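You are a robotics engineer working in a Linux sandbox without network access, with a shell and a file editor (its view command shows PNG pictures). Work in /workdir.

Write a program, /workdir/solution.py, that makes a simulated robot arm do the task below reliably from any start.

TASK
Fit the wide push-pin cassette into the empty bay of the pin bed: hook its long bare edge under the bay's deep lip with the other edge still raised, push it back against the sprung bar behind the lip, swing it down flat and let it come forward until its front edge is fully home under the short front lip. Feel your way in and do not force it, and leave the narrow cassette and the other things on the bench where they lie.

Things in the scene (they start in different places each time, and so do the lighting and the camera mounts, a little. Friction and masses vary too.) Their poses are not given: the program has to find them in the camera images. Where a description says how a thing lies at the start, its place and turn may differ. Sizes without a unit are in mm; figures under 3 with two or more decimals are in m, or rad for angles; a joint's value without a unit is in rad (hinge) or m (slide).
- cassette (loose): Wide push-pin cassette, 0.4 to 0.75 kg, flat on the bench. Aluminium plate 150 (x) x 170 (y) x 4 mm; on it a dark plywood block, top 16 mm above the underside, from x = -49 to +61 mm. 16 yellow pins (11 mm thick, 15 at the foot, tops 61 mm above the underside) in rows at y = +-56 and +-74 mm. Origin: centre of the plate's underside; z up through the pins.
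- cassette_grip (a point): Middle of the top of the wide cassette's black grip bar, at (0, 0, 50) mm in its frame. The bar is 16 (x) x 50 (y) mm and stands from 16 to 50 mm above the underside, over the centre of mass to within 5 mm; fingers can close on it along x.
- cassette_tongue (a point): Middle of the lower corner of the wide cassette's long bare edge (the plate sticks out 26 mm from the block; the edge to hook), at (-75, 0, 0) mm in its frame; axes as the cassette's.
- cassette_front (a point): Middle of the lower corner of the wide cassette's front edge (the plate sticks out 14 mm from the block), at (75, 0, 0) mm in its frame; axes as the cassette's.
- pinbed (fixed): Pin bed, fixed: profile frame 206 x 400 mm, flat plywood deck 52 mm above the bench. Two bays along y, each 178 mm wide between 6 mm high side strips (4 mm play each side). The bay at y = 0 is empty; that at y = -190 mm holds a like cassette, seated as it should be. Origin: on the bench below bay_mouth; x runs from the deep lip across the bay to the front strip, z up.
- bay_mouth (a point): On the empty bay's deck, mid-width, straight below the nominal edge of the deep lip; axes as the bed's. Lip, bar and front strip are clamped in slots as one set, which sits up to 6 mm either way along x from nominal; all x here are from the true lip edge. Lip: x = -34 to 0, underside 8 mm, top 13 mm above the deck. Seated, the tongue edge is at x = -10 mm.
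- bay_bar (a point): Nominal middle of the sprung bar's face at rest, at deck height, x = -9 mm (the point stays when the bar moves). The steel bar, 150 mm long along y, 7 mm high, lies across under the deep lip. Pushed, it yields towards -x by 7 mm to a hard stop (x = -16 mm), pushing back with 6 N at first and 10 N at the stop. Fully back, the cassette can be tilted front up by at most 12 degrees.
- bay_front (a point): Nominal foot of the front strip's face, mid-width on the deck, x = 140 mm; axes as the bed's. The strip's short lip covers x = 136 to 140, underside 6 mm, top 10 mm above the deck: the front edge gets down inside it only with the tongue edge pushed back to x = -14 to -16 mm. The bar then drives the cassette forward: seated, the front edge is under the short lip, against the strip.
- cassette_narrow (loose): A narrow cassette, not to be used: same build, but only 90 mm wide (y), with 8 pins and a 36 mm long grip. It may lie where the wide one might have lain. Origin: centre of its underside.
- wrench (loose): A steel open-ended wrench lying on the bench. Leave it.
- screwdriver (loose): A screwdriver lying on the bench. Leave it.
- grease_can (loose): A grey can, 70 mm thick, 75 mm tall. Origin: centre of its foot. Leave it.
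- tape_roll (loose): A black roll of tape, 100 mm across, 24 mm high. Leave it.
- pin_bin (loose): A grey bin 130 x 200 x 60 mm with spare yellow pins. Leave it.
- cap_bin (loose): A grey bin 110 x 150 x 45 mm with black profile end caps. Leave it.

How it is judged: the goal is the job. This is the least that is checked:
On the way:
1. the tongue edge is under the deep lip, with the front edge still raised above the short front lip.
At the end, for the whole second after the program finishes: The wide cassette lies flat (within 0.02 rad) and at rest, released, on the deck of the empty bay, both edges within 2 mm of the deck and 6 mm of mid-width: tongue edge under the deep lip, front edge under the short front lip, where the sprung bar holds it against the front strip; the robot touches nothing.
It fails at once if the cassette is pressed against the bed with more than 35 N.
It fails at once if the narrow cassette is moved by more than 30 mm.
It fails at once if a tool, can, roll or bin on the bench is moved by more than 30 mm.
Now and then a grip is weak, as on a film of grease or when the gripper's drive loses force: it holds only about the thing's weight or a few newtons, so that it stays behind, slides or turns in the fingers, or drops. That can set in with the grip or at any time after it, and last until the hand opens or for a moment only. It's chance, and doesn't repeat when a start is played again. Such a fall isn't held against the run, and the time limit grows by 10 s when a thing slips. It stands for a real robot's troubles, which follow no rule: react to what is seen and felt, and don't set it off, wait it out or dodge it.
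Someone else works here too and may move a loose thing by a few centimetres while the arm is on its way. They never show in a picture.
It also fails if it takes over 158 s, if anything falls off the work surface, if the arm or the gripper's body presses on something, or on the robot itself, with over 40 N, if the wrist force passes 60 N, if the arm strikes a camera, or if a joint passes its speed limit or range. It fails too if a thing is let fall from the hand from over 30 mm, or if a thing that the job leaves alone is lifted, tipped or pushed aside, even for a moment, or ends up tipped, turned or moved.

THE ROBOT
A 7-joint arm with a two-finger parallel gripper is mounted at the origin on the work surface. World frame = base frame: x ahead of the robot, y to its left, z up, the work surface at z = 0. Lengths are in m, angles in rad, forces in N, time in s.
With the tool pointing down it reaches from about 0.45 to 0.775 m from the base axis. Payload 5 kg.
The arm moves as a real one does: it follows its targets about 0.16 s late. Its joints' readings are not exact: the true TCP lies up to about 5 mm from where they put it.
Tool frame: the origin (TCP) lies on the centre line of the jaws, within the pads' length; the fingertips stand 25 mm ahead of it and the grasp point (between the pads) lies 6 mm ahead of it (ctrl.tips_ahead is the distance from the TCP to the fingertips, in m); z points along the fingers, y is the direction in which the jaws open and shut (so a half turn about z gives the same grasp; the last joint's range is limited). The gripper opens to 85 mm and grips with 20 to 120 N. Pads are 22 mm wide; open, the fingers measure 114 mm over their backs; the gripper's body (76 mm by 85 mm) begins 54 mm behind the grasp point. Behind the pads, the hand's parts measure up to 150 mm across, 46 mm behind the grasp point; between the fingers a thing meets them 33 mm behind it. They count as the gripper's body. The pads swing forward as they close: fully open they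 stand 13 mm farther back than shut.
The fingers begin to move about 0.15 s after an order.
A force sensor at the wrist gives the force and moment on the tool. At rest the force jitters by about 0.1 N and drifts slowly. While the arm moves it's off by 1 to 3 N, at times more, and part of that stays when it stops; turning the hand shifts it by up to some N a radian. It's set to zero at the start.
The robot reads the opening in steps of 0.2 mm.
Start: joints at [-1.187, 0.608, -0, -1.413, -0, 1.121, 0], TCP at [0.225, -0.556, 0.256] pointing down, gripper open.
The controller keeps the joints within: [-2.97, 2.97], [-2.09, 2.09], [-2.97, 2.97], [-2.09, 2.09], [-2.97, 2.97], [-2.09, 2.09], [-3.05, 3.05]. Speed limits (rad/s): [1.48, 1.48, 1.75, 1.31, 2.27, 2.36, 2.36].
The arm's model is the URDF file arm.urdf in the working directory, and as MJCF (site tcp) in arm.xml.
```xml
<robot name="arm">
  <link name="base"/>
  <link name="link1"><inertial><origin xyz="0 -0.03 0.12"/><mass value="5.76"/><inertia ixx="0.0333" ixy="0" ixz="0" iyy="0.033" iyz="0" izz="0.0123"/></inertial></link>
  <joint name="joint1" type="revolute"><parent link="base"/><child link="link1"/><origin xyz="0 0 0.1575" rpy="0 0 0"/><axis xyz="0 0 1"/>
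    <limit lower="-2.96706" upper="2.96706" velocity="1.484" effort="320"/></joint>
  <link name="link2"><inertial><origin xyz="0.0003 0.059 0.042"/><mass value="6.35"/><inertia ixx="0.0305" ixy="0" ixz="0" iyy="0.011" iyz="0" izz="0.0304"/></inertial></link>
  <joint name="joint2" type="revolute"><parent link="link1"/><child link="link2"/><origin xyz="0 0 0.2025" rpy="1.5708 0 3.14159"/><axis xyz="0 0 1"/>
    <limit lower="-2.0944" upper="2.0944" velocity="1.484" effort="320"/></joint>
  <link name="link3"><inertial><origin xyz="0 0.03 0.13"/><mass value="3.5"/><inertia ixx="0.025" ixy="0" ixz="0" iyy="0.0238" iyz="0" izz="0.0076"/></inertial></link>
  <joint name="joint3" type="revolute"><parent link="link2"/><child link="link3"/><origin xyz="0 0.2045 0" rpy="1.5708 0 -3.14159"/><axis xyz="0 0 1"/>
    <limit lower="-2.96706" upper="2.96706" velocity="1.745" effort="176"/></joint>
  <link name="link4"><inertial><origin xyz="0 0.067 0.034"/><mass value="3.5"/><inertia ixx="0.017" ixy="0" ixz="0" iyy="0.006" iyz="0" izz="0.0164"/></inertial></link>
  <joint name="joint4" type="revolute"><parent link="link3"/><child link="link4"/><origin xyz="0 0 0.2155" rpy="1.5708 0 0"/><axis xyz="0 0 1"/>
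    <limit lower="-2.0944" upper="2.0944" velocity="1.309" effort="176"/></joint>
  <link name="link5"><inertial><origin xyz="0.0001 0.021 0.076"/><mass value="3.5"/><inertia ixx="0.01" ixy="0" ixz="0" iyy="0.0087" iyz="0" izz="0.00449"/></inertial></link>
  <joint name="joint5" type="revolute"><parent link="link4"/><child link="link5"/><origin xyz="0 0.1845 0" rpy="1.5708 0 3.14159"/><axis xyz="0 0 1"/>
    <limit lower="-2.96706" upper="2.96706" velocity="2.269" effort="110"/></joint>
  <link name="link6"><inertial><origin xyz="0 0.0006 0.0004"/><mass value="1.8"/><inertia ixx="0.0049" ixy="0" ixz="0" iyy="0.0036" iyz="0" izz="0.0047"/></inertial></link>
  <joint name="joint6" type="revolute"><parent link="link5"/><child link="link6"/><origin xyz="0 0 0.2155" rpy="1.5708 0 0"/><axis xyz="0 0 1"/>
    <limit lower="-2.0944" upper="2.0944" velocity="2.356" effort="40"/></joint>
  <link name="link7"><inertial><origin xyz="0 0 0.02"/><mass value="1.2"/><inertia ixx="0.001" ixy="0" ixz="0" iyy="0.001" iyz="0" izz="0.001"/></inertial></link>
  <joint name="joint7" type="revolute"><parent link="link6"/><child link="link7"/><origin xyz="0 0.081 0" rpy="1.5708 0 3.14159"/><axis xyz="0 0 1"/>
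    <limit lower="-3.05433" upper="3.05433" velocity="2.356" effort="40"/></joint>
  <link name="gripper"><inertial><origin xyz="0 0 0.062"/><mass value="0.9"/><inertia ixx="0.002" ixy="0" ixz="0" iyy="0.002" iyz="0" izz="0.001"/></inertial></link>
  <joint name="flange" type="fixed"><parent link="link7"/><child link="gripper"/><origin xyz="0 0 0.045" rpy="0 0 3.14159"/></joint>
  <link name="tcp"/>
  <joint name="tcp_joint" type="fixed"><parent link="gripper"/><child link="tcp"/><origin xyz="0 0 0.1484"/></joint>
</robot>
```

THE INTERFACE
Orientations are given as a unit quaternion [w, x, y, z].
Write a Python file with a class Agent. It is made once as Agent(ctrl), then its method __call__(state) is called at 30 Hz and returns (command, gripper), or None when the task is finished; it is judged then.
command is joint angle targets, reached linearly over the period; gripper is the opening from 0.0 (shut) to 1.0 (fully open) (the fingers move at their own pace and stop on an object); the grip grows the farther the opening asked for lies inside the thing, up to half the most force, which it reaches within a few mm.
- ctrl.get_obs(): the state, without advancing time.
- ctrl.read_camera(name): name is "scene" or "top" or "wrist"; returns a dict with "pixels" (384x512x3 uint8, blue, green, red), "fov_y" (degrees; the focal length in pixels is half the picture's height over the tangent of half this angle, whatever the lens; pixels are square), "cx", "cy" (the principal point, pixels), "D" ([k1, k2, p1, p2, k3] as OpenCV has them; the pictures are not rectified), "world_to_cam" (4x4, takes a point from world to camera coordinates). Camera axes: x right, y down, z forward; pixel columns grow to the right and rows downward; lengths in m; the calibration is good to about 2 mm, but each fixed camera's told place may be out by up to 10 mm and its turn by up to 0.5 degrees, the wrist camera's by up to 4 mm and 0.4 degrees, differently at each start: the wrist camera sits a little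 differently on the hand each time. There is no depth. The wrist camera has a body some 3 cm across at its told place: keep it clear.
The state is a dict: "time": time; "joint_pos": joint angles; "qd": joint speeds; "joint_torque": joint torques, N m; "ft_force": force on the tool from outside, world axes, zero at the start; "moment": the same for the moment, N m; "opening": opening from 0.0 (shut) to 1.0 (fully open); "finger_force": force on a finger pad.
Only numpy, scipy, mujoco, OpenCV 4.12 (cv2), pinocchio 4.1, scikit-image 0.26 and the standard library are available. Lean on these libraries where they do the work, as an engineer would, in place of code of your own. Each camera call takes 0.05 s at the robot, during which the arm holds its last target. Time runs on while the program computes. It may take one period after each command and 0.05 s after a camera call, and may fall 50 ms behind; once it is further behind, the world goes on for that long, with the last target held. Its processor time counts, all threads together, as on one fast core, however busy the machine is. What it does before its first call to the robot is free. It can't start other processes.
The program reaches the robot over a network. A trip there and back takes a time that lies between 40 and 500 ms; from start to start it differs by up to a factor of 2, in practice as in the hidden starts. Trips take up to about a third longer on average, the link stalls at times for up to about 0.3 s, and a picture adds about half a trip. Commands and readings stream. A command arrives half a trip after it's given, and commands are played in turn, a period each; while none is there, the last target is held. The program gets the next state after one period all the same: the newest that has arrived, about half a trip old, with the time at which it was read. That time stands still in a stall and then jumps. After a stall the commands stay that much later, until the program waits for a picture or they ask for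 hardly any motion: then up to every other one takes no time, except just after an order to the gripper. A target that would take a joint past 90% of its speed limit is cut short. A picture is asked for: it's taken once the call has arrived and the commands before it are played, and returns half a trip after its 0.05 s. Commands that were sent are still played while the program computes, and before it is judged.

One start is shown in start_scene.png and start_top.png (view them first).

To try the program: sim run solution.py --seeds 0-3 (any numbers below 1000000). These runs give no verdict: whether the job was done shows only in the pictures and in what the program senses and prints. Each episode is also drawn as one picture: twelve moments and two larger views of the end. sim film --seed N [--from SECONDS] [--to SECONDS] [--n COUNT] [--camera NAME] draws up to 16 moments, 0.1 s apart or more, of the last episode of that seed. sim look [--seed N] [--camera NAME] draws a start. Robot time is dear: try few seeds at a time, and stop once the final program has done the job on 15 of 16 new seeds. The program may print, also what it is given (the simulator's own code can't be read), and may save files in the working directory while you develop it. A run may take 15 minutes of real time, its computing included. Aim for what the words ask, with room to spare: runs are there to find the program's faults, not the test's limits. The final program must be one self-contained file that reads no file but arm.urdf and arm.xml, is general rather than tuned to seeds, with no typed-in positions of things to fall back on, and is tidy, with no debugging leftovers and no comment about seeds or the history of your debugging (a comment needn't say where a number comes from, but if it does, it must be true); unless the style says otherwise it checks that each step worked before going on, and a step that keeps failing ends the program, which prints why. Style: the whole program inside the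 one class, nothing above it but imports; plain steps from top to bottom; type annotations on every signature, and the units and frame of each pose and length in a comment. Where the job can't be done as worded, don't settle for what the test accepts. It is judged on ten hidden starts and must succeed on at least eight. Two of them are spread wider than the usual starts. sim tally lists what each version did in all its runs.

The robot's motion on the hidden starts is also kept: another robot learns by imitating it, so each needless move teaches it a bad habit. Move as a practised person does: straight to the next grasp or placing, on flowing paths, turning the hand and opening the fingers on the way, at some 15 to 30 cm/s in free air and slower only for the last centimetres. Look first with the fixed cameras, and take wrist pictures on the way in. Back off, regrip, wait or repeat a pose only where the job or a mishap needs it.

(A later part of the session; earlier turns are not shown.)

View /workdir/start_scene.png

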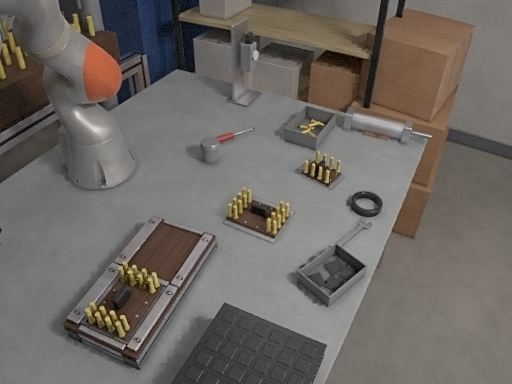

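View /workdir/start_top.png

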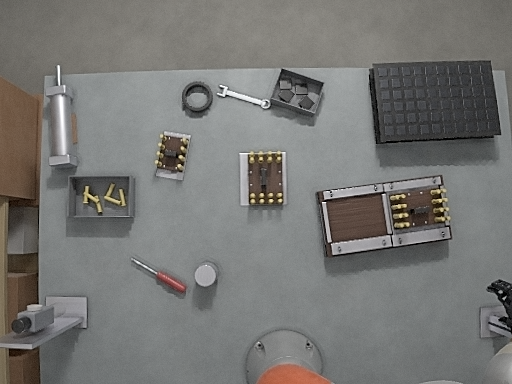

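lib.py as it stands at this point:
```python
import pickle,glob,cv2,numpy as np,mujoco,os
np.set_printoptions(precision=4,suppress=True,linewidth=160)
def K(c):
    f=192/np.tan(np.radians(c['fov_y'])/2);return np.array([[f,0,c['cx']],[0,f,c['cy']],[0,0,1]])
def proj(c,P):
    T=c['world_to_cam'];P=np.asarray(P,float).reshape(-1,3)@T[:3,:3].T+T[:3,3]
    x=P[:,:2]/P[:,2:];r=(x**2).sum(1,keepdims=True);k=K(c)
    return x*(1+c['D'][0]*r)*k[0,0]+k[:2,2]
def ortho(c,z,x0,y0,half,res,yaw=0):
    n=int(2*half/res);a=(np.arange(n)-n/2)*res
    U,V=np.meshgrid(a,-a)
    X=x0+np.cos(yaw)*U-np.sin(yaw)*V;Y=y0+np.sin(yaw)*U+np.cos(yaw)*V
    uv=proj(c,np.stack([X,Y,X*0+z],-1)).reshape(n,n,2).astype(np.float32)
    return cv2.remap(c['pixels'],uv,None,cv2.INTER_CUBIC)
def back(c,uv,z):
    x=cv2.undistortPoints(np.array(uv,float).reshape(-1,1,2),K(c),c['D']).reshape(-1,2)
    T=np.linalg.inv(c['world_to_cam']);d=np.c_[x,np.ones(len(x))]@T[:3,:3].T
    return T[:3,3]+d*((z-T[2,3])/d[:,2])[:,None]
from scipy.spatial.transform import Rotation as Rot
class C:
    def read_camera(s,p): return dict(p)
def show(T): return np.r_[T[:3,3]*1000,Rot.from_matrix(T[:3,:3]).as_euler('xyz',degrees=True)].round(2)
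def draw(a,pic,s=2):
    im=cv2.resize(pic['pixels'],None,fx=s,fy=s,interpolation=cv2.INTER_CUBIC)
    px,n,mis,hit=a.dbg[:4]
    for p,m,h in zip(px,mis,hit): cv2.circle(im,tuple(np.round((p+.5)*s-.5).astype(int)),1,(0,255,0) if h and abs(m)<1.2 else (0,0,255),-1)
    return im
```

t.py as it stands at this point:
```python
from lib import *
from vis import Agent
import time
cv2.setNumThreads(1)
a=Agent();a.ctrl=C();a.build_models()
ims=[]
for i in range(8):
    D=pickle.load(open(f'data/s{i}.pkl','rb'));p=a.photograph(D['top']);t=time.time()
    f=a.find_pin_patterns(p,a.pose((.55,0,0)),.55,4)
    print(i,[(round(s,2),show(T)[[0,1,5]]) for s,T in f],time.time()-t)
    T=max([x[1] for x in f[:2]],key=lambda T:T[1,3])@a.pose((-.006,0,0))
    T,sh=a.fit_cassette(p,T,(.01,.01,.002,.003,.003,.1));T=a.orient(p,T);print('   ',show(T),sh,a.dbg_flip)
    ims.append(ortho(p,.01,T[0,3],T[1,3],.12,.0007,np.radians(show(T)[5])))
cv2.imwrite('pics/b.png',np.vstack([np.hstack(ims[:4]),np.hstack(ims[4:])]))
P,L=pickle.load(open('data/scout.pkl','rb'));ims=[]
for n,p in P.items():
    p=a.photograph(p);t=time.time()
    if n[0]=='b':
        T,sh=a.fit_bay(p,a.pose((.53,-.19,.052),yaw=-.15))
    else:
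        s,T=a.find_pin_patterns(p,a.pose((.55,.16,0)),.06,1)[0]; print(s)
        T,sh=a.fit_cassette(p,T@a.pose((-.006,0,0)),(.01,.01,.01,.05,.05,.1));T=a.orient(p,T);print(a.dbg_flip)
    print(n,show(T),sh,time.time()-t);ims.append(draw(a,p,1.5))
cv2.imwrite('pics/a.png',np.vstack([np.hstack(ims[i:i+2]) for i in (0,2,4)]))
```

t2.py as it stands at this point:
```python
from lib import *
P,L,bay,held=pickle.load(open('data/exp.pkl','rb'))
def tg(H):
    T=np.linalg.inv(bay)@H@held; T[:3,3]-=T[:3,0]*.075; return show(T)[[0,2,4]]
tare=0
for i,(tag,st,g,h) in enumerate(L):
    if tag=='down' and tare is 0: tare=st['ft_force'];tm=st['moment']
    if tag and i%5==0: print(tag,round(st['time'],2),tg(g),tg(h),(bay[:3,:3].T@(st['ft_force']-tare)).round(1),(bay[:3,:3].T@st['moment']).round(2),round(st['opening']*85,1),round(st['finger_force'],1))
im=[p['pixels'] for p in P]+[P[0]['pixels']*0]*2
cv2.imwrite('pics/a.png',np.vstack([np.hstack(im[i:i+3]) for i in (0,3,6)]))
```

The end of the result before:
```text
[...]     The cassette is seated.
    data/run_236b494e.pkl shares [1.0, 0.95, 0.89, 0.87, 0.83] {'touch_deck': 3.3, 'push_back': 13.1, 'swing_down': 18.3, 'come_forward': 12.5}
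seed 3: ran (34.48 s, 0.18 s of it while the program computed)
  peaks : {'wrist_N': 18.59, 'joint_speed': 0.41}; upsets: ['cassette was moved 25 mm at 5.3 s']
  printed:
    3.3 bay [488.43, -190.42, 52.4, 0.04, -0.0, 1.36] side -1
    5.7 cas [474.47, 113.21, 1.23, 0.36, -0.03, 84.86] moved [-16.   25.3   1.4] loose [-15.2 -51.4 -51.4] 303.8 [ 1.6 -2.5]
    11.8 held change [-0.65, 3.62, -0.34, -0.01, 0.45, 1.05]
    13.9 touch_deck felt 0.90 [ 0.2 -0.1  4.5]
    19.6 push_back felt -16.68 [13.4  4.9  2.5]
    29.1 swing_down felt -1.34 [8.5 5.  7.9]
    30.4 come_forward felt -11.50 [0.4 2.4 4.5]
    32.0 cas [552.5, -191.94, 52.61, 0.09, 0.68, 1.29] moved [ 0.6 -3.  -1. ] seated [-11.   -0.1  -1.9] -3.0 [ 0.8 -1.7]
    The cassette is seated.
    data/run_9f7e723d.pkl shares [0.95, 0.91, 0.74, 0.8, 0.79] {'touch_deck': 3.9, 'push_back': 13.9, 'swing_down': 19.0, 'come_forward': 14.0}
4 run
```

```bash
cd /workdir; cat > t.py <<'E'
from lib import *
import sys,solution
class CC(C):
    def get_obs(s): return {'joint_pos':np.zeros(7)}
a=solution.Agent(CC());ims=[]
D=pickle.load(open('data/s0.pkl','rb'));mount=np.linalg.inv(D['wrist']['world_to_cam']@a.forward(D['st']['joint_pos']))
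for f in sys.argv[1:]:
    P,L=pickle.load(open(f'data/run_{f}.pkl','rb'))
    for p,tag,arg,bay,cas,held,hand in P[1:]:
        p=a.photograph(p,*arg[1:]);H=np.linalg.inv(mount@p['world_to_cam'])
        print(tag,'lag',(H-hand)[:3,3]*1000)
        if tag=='measure_bay':
            b,_=a.fit_bay(p,bay)
            for sl in (.004,.01,.05):
                T,sh=a.fit(p,a.bay_solids,{(a.METAL,a.WOOD):('bright',-1,6.)},b,(.01,.01,.01,sl,sl,.05),(.003,.002,.002)); print('  bay',show(T),sh)
        elif tag=='measure_grip':
            T=a.locate_in_hand(p,H@held);print('  ',show(np.linalg.inv(H@held)@T))
        else: a.bay=bay;T=a.locate(p,cas,.06);print('  ',show(T))
        ims.append(draw(a,p,1))
cv2.imwrite('pics/a.png',np.vstack([np.hstack(ims[i:i+4]) for i in range(0,len(ims),4)]))
E
python t.py 89c0618d ef25604c 236b494e 9f7e723d
cat > t2.py <<'E'
from lib import *
import sys
P,L=pickle.load(open(f'data/run_{sys.argv[1]}.pkl','rb'));t0,t1,n=map(float,sys.argv[2:5])
def tg(H,bay,held):
    T=np.linalg.inv(bay)@H@held; a=T[:3,3]-T[:3,0]*.075;b=T[:3,3]+T[:3,0]*.075; return (np.r_[a,b[2]]*1000).round(2)
for i,(tag,st,g,h,bay,held,un,gr) in enumerate(L):
    if i%n==0 and t0<st['time']<t1: print(tag,round(st['time'],2),tg(g,bay,held),tg(h,bay,held),(bay[:3,:3].T@st['ft_force']-un).round(1),gr,round(st['opening']*85,1),round(st['finger_force'],1))
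E
python t2.py 9f7e723d 11.5 32 8
python - <<'E'
from lib import *
for f,t in (('236b494e',6.2),('9f7e723d',5.3)):
    P,L=pickle.load(open(f'data/run_{f}.pkl','rb'))
    l=min(L,key=lambda l:abs(l[1]['time']-t));print(l[3][:3,3]-P[2][4][:3,3])
E
```

View /workdir/pics/a.png

```text
measure_bay lag [-1.9231 -5.0817  0.6252]
  bay [ 526.27 -194.65   51.43    0.07   -0.    -11.53] 0.9019607843137255
  bay [ 526.28 -194.68   51.4     0.15   -0.03  -11.52] 0.9006622516556292
  bay [ 526.25 -194.69   51.13    0.28   -0.2   -11.52] 0.9019607843137255
look_at_cassette lag [ 2.008  -5.6919  0.9917]
   [560.68 147.49   0.17  -0.09   0.04 -32.5 ]
measure_grip lag [ 0.2376  2.7676 -0.2991]
   [-1.33  0.06  0.1  -0.05 -0.25  0.2 ]
look_at_cassette lag [ 0.4634 -0.9705 -4.8795]
   [ 589.03 -209.97   52.73    0.06    0.19  -11.51]
measure_bay lag [ 0.3056 -2.8093  0.3409]
  bay [ 411.97 -108.56   51.56    0.11   -0.05    9.91] 0.9452054794520548
  bay [ 411.95 -108.56   51.53    0.21   -0.11    9.91] 0.9455782312925171
  bay [ 411.95 -108.6    51.25    0.23   -0.29    9.92] 0.9448275862068966
look_at_cassette lag [ 2.5902 -6.1075  0.7063]
   [480.31 374.12   0.22  -0.21   0.13 -75.  ]
measure_grip lag [ 0.3612  1.1007 -0.1484]
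   [-2.87  0.44 -0.1  -0.08  0.22  0.11]
look_at_cassette lag [ 0.953  -0.3508 -4.8669]
   [476.21 -99.04  52.13  -0.29   0.17   9.88]
measure_bay lag [-2.5333 -4.5829  1.1725]
  bay [ 351.67 -351.39   50.05   -0.06    0.04  -10.05] 0.9448275862068966
  bay [ 351.68 -351.36   50.11   -0.11    0.1   -10.07] 0.9452054794520548
  bay [ 351.71 -351.34   50.37   -0.14    0.29  -10.08] 0.9452054794520548
look_at_cassette lag [ 1.9569 -2.3453  0.242 ]
   [398.39 343.75  -0.91  -0.22  -0.26 -75.06]
measure_grip lag [ 1.0221  1.6294 -0.1973]
   [ 0.62  0.23 -0.42  0.26  0.11 -0.08]
look_at_cassette lag [-0.2993 -0.5181 -4.6635]
   [ 415.06 -364.15   51.91   -0.12    0.36  -10.06]
measure_bay lag [-1.4243 -4.7552  0.6091]
  bay [ 488.43 -190.43   52.4     0.07   -0.01    1.37] 0.9038461538461539
  bay [ 488.45 -190.42   52.32    0.14   -0.01    1.35] 0.896774193548387
  bay [ 488.44 -190.44   52.35    0.2     0.02    1.36] 0.8974358974358975
look_at_cassette lag [ 3.6791 -7.3455  1.7579]
   [474.47 113.21   1.23   0.36  -0.03  84.86]
measure_grip lag [-0.2484  3.9896 -0.2677]
   [-0.58 -0.28 -0.4  -0.12  0.27  0.06]
look_at_cassette lag [ 0.3989 -1.1863 -4.7663]
   [ 552.5  -191.94   52.61    0.09    0.68    1.29]
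touch_deck 11.96 [ 4.53  1.62 29.37 46.53] [ 4.07  2.37 39.95 56.68] [0.1 0.1 0.1] 0.0 14.9 58.5
touch_deck 12.26 [ 4.96  0.15  4.56 22.48] [ 4.07  2.35 39.96 56.69] [0.2 0.  0.3] 0.0 14.9 58.5
touch_deck 12.49 [ 5.   -0.    1.43 19.43] [ 4.1   2.34 39.82 56.57] [0.3 0.1 0.6] 0.0 14.9 58.5
touch_deck 12.79 [ 5.   -0.    1.15 19.15] [ 4.48  1.34 23.36 40.63] [0.3 0.  0.8] 0.0 14.9 58.5
touch_deck 13.07 [ 5.   -0.    1.11 19.11] [ 4.58  0.26  3.88 21.67] [ 0.2 -0.1 -0.4] 0.0 14.9 58.5
touch_deck 13.32 [ 5.   -0.    0.71 18.71] [ 4.7   0.11  1.21 19.11] [ 0.1 -0.1  0.5] 0.0 14.9 58.5
touch_deck 13.56 [ 5.   -0.    0.24 18.24] [ 4.76  0.08  1.02 18.94] [ 0.1 -0.2  2.5] 0.0 14.9 58.8
touch_deck 13.83 [ 5.   -0.    0.11 18.11] [ 4.79  0.08  0.96 18.89] [ 0.2 -0.1  3.7] 0.0 14.9 58.9
push_back 14.09 [ 2.2 -0.   0.7 18.7] [ 4.94  0.06 -0.6  17.37] [0.5 0.4 9.1] 0.0 14.9 59.7
push_back 14.4 [-2.43 -0.    0.7  18.7 ] [ 5.07  0.04 -0.86 17.15] [ 0.9  0.7 12.9] 0.0 14.9 60.4
push_back 14.62 [-3.32 -0.    0.7  18.7 ] [ 4.73  0.08 -0.24 17.71] [0.5 0.1 3.1] 0.0 14.9 59.0
push_back 14.92 [-3.47 -0.    0.7  18.7 ] [ 0.43  0.1   0.46 18.36] [-0.  -0.4  0.1] 0.0 14.9 58.6
push_back 15.2 [-5.27 -0.    0.7  18.7 ] [-2.93  0.1   0.5  18.4 ] [ 0.2 -0.2  0.4] 0.0 14.9 58.6
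push_back 15.43 [-6.65 -0.    0.7  18.7 ] [-3.59  0.1   0.5  18.4 ] [ 0.3 -0.1  0.4] 0.0 14.9 58.6
push_back 15.72 [-7.22 -0.    0.7  18.7 ] [-4.05  0.1   0.5  18.4 ] [ 0.6 -0.2  0.2] 0.0 14.9 58.5
push_back 15.94 [-8.42 -0.    0.7  18.7 ] [-5.62  0.1   0.49 18.4 ] [ 0.4 -0.2  0.3] 0.0 14.9 58.5
push_back 16.26 [-9.93 -0.    0.7  18.7 ] [-7.06  0.1   0.5  18.4 ] [ 0.3 -0.1  0.5] 0.0 14.9 58.5
push_back 16.52 [-10.85  -0.     0.7   18.7 ] [-7.78  0.1   0.5  18.41] [ 0.1 -0.2  0.3] 0.0 14.9 58.5
push_back 16.8 [-11.79   0.     0.7   18.7 ] [-8.73  0.17  0.59 18.62] [4.9 1.9 0.8] 0.0 14.9 58.6
push_back 17.03 [-12.6  -0.    0.7  18.7] [-9.65  0.21  0.65 18.77] [6.5 2.6 1.4] 0.0 14.9 58.7
push_back 17.32 [-13.63  -0.     0.7   18.7 ] [-10.59   0.22   0.66  18.8 ] [7.2 2.7 1.2] 0.0 14.9 58.7
push_back 17.59 [-14.51  -0.     0.7   18.7 ] [-11.4    0.23   0.67  18.82] [7.6 3.  1.2] 0.0 14.9 58.7
push_back 17.86 [-15.59  -0.     0.7   18.7 ] [-12.3    0.23   0.68  18.85] [8.  3.2 1.4] 0.0 14.9 58.7
push_back 18.13 [-16.68  -0.     0.7   18.7 ] [-13.19   0.23   0.69  18.88] [8.6 3.  1.6] 0.0 14.9 58.7
push_back 18.38 [-16.86  -0.     0.7   18.7 ] [-13.86   0.23   0.7   18.9 ] [9.1 3.3 1.7] 0.0 14.9 58.7
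push_back 18.64 [-17.04  -0.     0.7   18.7 ] [-14.95   0.26   0.71  18.94] [9.6 3.6 1.7] 0.0 14.9 58.7
push_back 18.9 [-17.91  -0.     0.7   18.7 ] [-15.85   0.25   0.73  18.97] [10.1  3.8  1.8] 0.0 14.9 58.8
push_back 19.18 [-18.32  -0.     0.7   18.7 ] [-16.04   0.25   0.73  18.98] [10.1  3.7  1.7] 0.0 14.9 58.8
push_back 19.47 [-18.61  -0.     0.7   18.7 ] [-16.46   0.25   0.74  19.  ] [11.   4.2  2.1] 0.0 14.9 58.8
swing_down 19.73 [-17.28  -0.     0.7   17.7 ] [-16.78   0.3    0.82  19.21] [14.5  5.3  2.6] 0.0 14.9 58.9
swing_down 19.99 [-17.28  -0.     0.7   11.9 ] [-16.93   0.31   0.87  19.32] [16.2  6.   2.9] 0.0 14.9 59.0
swing_down 20.26 [-17.28  -0.     0.7    9.57] [-16.98   0.39   0.91  19.38] [15.9  6.1  2.9] 0.0 14.9 59.0
swing_down 20.52 [-17.28  -0.     0.7    9.18] [-16.48   0.32   0.75  16.74] [10.6  4.4  2.4] 0.0 14.9 59.1
swing_down 20.78 [-17.28  -0.     0.7    9.11] [-16.37   0.32   0.7   11.92] [10.2  4.1  2.5] 0.0 14.9 59.2
swing_down 21.03 [-17.28  -0.     0.7    8.86] [-16.39   0.31   0.71   9.94] [10.4  4.5  2.5] 0.0 14.9 59.2
swing_down 21.3 [-17.28   0.     0.7    8.27] [-16.4    0.31   0.71   9.47] [10.2  4.4  2.6] 0.0 14.9 59.2
swing_down 21.58 [-17.28   0.     0.7    8.05] [-16.4    0.31   0.72   9.4 ] [10.3  4.4  2.6] 0.0 14.9 59.2
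swing_down 21.83 [-17.28  -0.     0.7    7.83] [-16.4    0.31   0.71   9.01] [10.2  4.3  2.8] 0.0 14.9 59.2
swing_down 22.09 [-17.28   0.     0.7    4.23] [-16.4    0.31   0.71   8.52] [10.2  4.4  2.4] 0.0 14.9 59.3
swing_down 22.4 [-17.28   0.     0.7    1.37] [-16.4    0.31   0.71   8.3 ] [10.1  4.5  2.6] 0.0 14.9 59.3
swing_down 22.66 [-17.28  -0.     0.7    0.9 ] [-16.42   0.3    0.72   7.61] [10.1  4.5  2.8] 0.0 14.9 59.3
swing_down 22.93 [-17.28  -0.     0.7    0.82] [-16.36   0.37   0.68   3.51] [10.4  5.1  3.5] 0.0 14.9 59.4
swing_down 23.18 [-17.28   0.     0.7    0.8 ] [-16.34   0.38   0.69   1.65] [10.1  5.3  3.5] 0.0 14.9 59.4
swing_down 23.41 [-17.28  -0.     0.7    0.6 ] [-16.35   0.39   0.7    1.2 ] [10.3  5.5  3.4] 0.0 14.9 59.4
swing_down 23.73 [-17.28   0.     0.7    0.45] [-16.35   0.38   0.7    1.1 ] [10.3  5.6  3.5] 0.0 14.9 59.4
swing_down 23.98 [-17.28  -0.     0.7    0.39] [-16.36   0.38   0.7    1.05] [10.3  5.5  3.5] 0.0 14.9 59.4
swing_down 24.26 [-17.28   0.     0.7    0.25] [-16.36   0.38   0.7    0.85] [10.2  5.6  3.5] 0.0 14.9 59.4
swing_down 24.53 [-17.28  -0.     0.7    0.08] [-16.35   0.38   0.7    0.72] [10.2  5.6  3.5] 0.0 14.9 59.4
swing_down 24.77 [-17.28  -0.     0.7   -0.01] [-16.35   0.39   0.7    0.65] [10.2  5.5  3.6] 0.0 14.9 59.4
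swing_down 25.07 [-17.28  -0.     0.7   -0.14] [-16.36   0.39   0.7    0.47] [10.2  5.7  3.5] 0.0 14.9 59.4
swing_down 25.32 [-17.28  -0.     0.7   -0.29] [-16.35   0.38   0.7    0.35] [10.1  5.8  3.6] 0.0 14.9 59.4
swing_down 25.59 [-17.28  -0.     0.7   -0.4 ] [-16.35   0.39   0.7    0.25] [10.   5.7  3.6] 0.0 14.9 59.4
swing_down 25.86 [-17.28   0.     0.7   -0.51] [-16.35   0.39   0.7    0.12] [10.1  5.6  3.6] 0.0 14.9 59.4
swing_down 26.11 [-17.28  -0.     0.7   -0.66] [-16.36   0.39   0.69  -0.03] [10.1  5.7  3.5] 0.0 14.9 59.4
swing_down 26.39 [-17.28   0.     0.7   -0.77] [-16.35   0.39   0.7   -0.13] [10.1  5.6  3.5] 0.0 14.9 59.4
swing_down 26.63 [-17.28  -0.     0.7   -0.88] [-16.36   0.39   0.69  -0.27] [10.1  5.7  3.6] 0.0 14.9 59.4
swing_down 26.93 [-17.28   0.     0.7   -1.04] [-16.36   0.39   0.7   -0.41] [10.2  5.6  3.4] 0.0 14.9 59.4
swing_down 27.19 [-17.28   0.     0.7   -1.15] [-16.35   0.39   0.7   -0.52] [10.1  5.6  3.5] 0.0 14.9 59.4
swing_down 27.47 [-17.28   0.     0.7   -1.28] [-16.35   0.39   0.7   -0.65] [10.1  5.5  3.5] 0.0 14.9 59.4
swing_down 27.73 [-17.28   0.     0.7   -1.42] [-16.36   0.39   0.69  -0.78] [10.1  5.4  3.5] 0.0 14.9 59.4
swing_down 28.0 [-17.28   0.     0.7   -1.53] [-16.36   0.39   0.7   -0.91] [10.1  5.4  3.4] 0.0 14.9 59.4
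swing_down 28.21 [-17.28  -0.     0.7   -1.66] [-16.35   0.39   0.7   -1.01] [10.1  5.3  3.6] 0.0 14.9 59.4
swing_down 28.53 [-17.28   0.     0.7   -1.78] [-16.35   0.38   0.71  -1.15] [9.8 5.3 4.3] 0.0 14.9 59.5
swing_down 28.79 [-17.28   0.     0.7   -1.88] [-16.35   0.35   0.74  -1.23] [9.3 5.1 5.8] 0.0 14.9 59.8
swing_down 29.02 [-17.28  -0.     0.7   -1.97] [-16.35   0.33   0.78  -1.3 ] [8.9 5.  7.1] 0.0 14.9 60.0
come_forward 29.27 [-15.18  -0.     0.7   -0.64] [-16.36   0.32   0.82  -1.38] [8.1 5.  8.9] 0.0 14.9 60.2
come_forward 29.57 [-11.73   0.     0.7   -0.64] [-16.38   0.31   0.85  -1.47] [ 7.2  5.1 10.3] 0.0 14.9 60.4
come_forward 29.82 [-11.12   0.     0.7   -0.64] [-16.32   0.25   0.8   -1.3 ] [9.8 4.1 3.6] 0.0 14.9 59.6
come_forward 30.12 [-11.02  -0.     0.7   -0.64] [-13.55   0.38   0.64  -0.57] [7.3 4.6 2.6] 0.0 14.9 59.4
come_forward 30.39 [-10.78   0.     0.7   -0.64] [-11.55   0.32   0.63  -0.7 ] [1.1 2.8 4.2] 0.0 14.9 59.8
come_forward 30.64 [-11.32  -0.     0.7   -0.64] [-11.38   0.2    0.62  -0.83] [-2.2  1.6  5.2] 0.0 14.9 60.0
release 30.89 [-11.5   -0.     0.7   -0.64] [-11.35   0.2    0.61  -0.86] [-2.5  1.6  5.2] 1.0 14.9 60.0
look_at_cassette 31.18 [-11.5    0.     3.63   2.29] [-11.28   0.13   0.6   -0.88] [-2.4  0.9  4.5] 1.0 14.9 60.1
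look_at_cassette 31.46 [-11.5    0.02  35.12  33.78] [-11.43   0.12   0.56  -0.79] [2.  0.7 1.4] 1.0 14.9 59.6
look_at_cassette 31.71 [-11.6    0.42  76.63  75.31] [-11.5   -0.     0.71  -0.64] [ 0.2 -0.1  6.6] 1.0 45.5 0.0
look_at_cassette 31.99 [-12.12   2.29  93.28  92.09] [-11.61   0.05  10.52   9.12] [ 0.  -0.1  5.8] 1.0 84.3 0.0
[ 0.0795 -0.1278  0.1517]
[ 0.0545 -0.2353  0.189 ]
```

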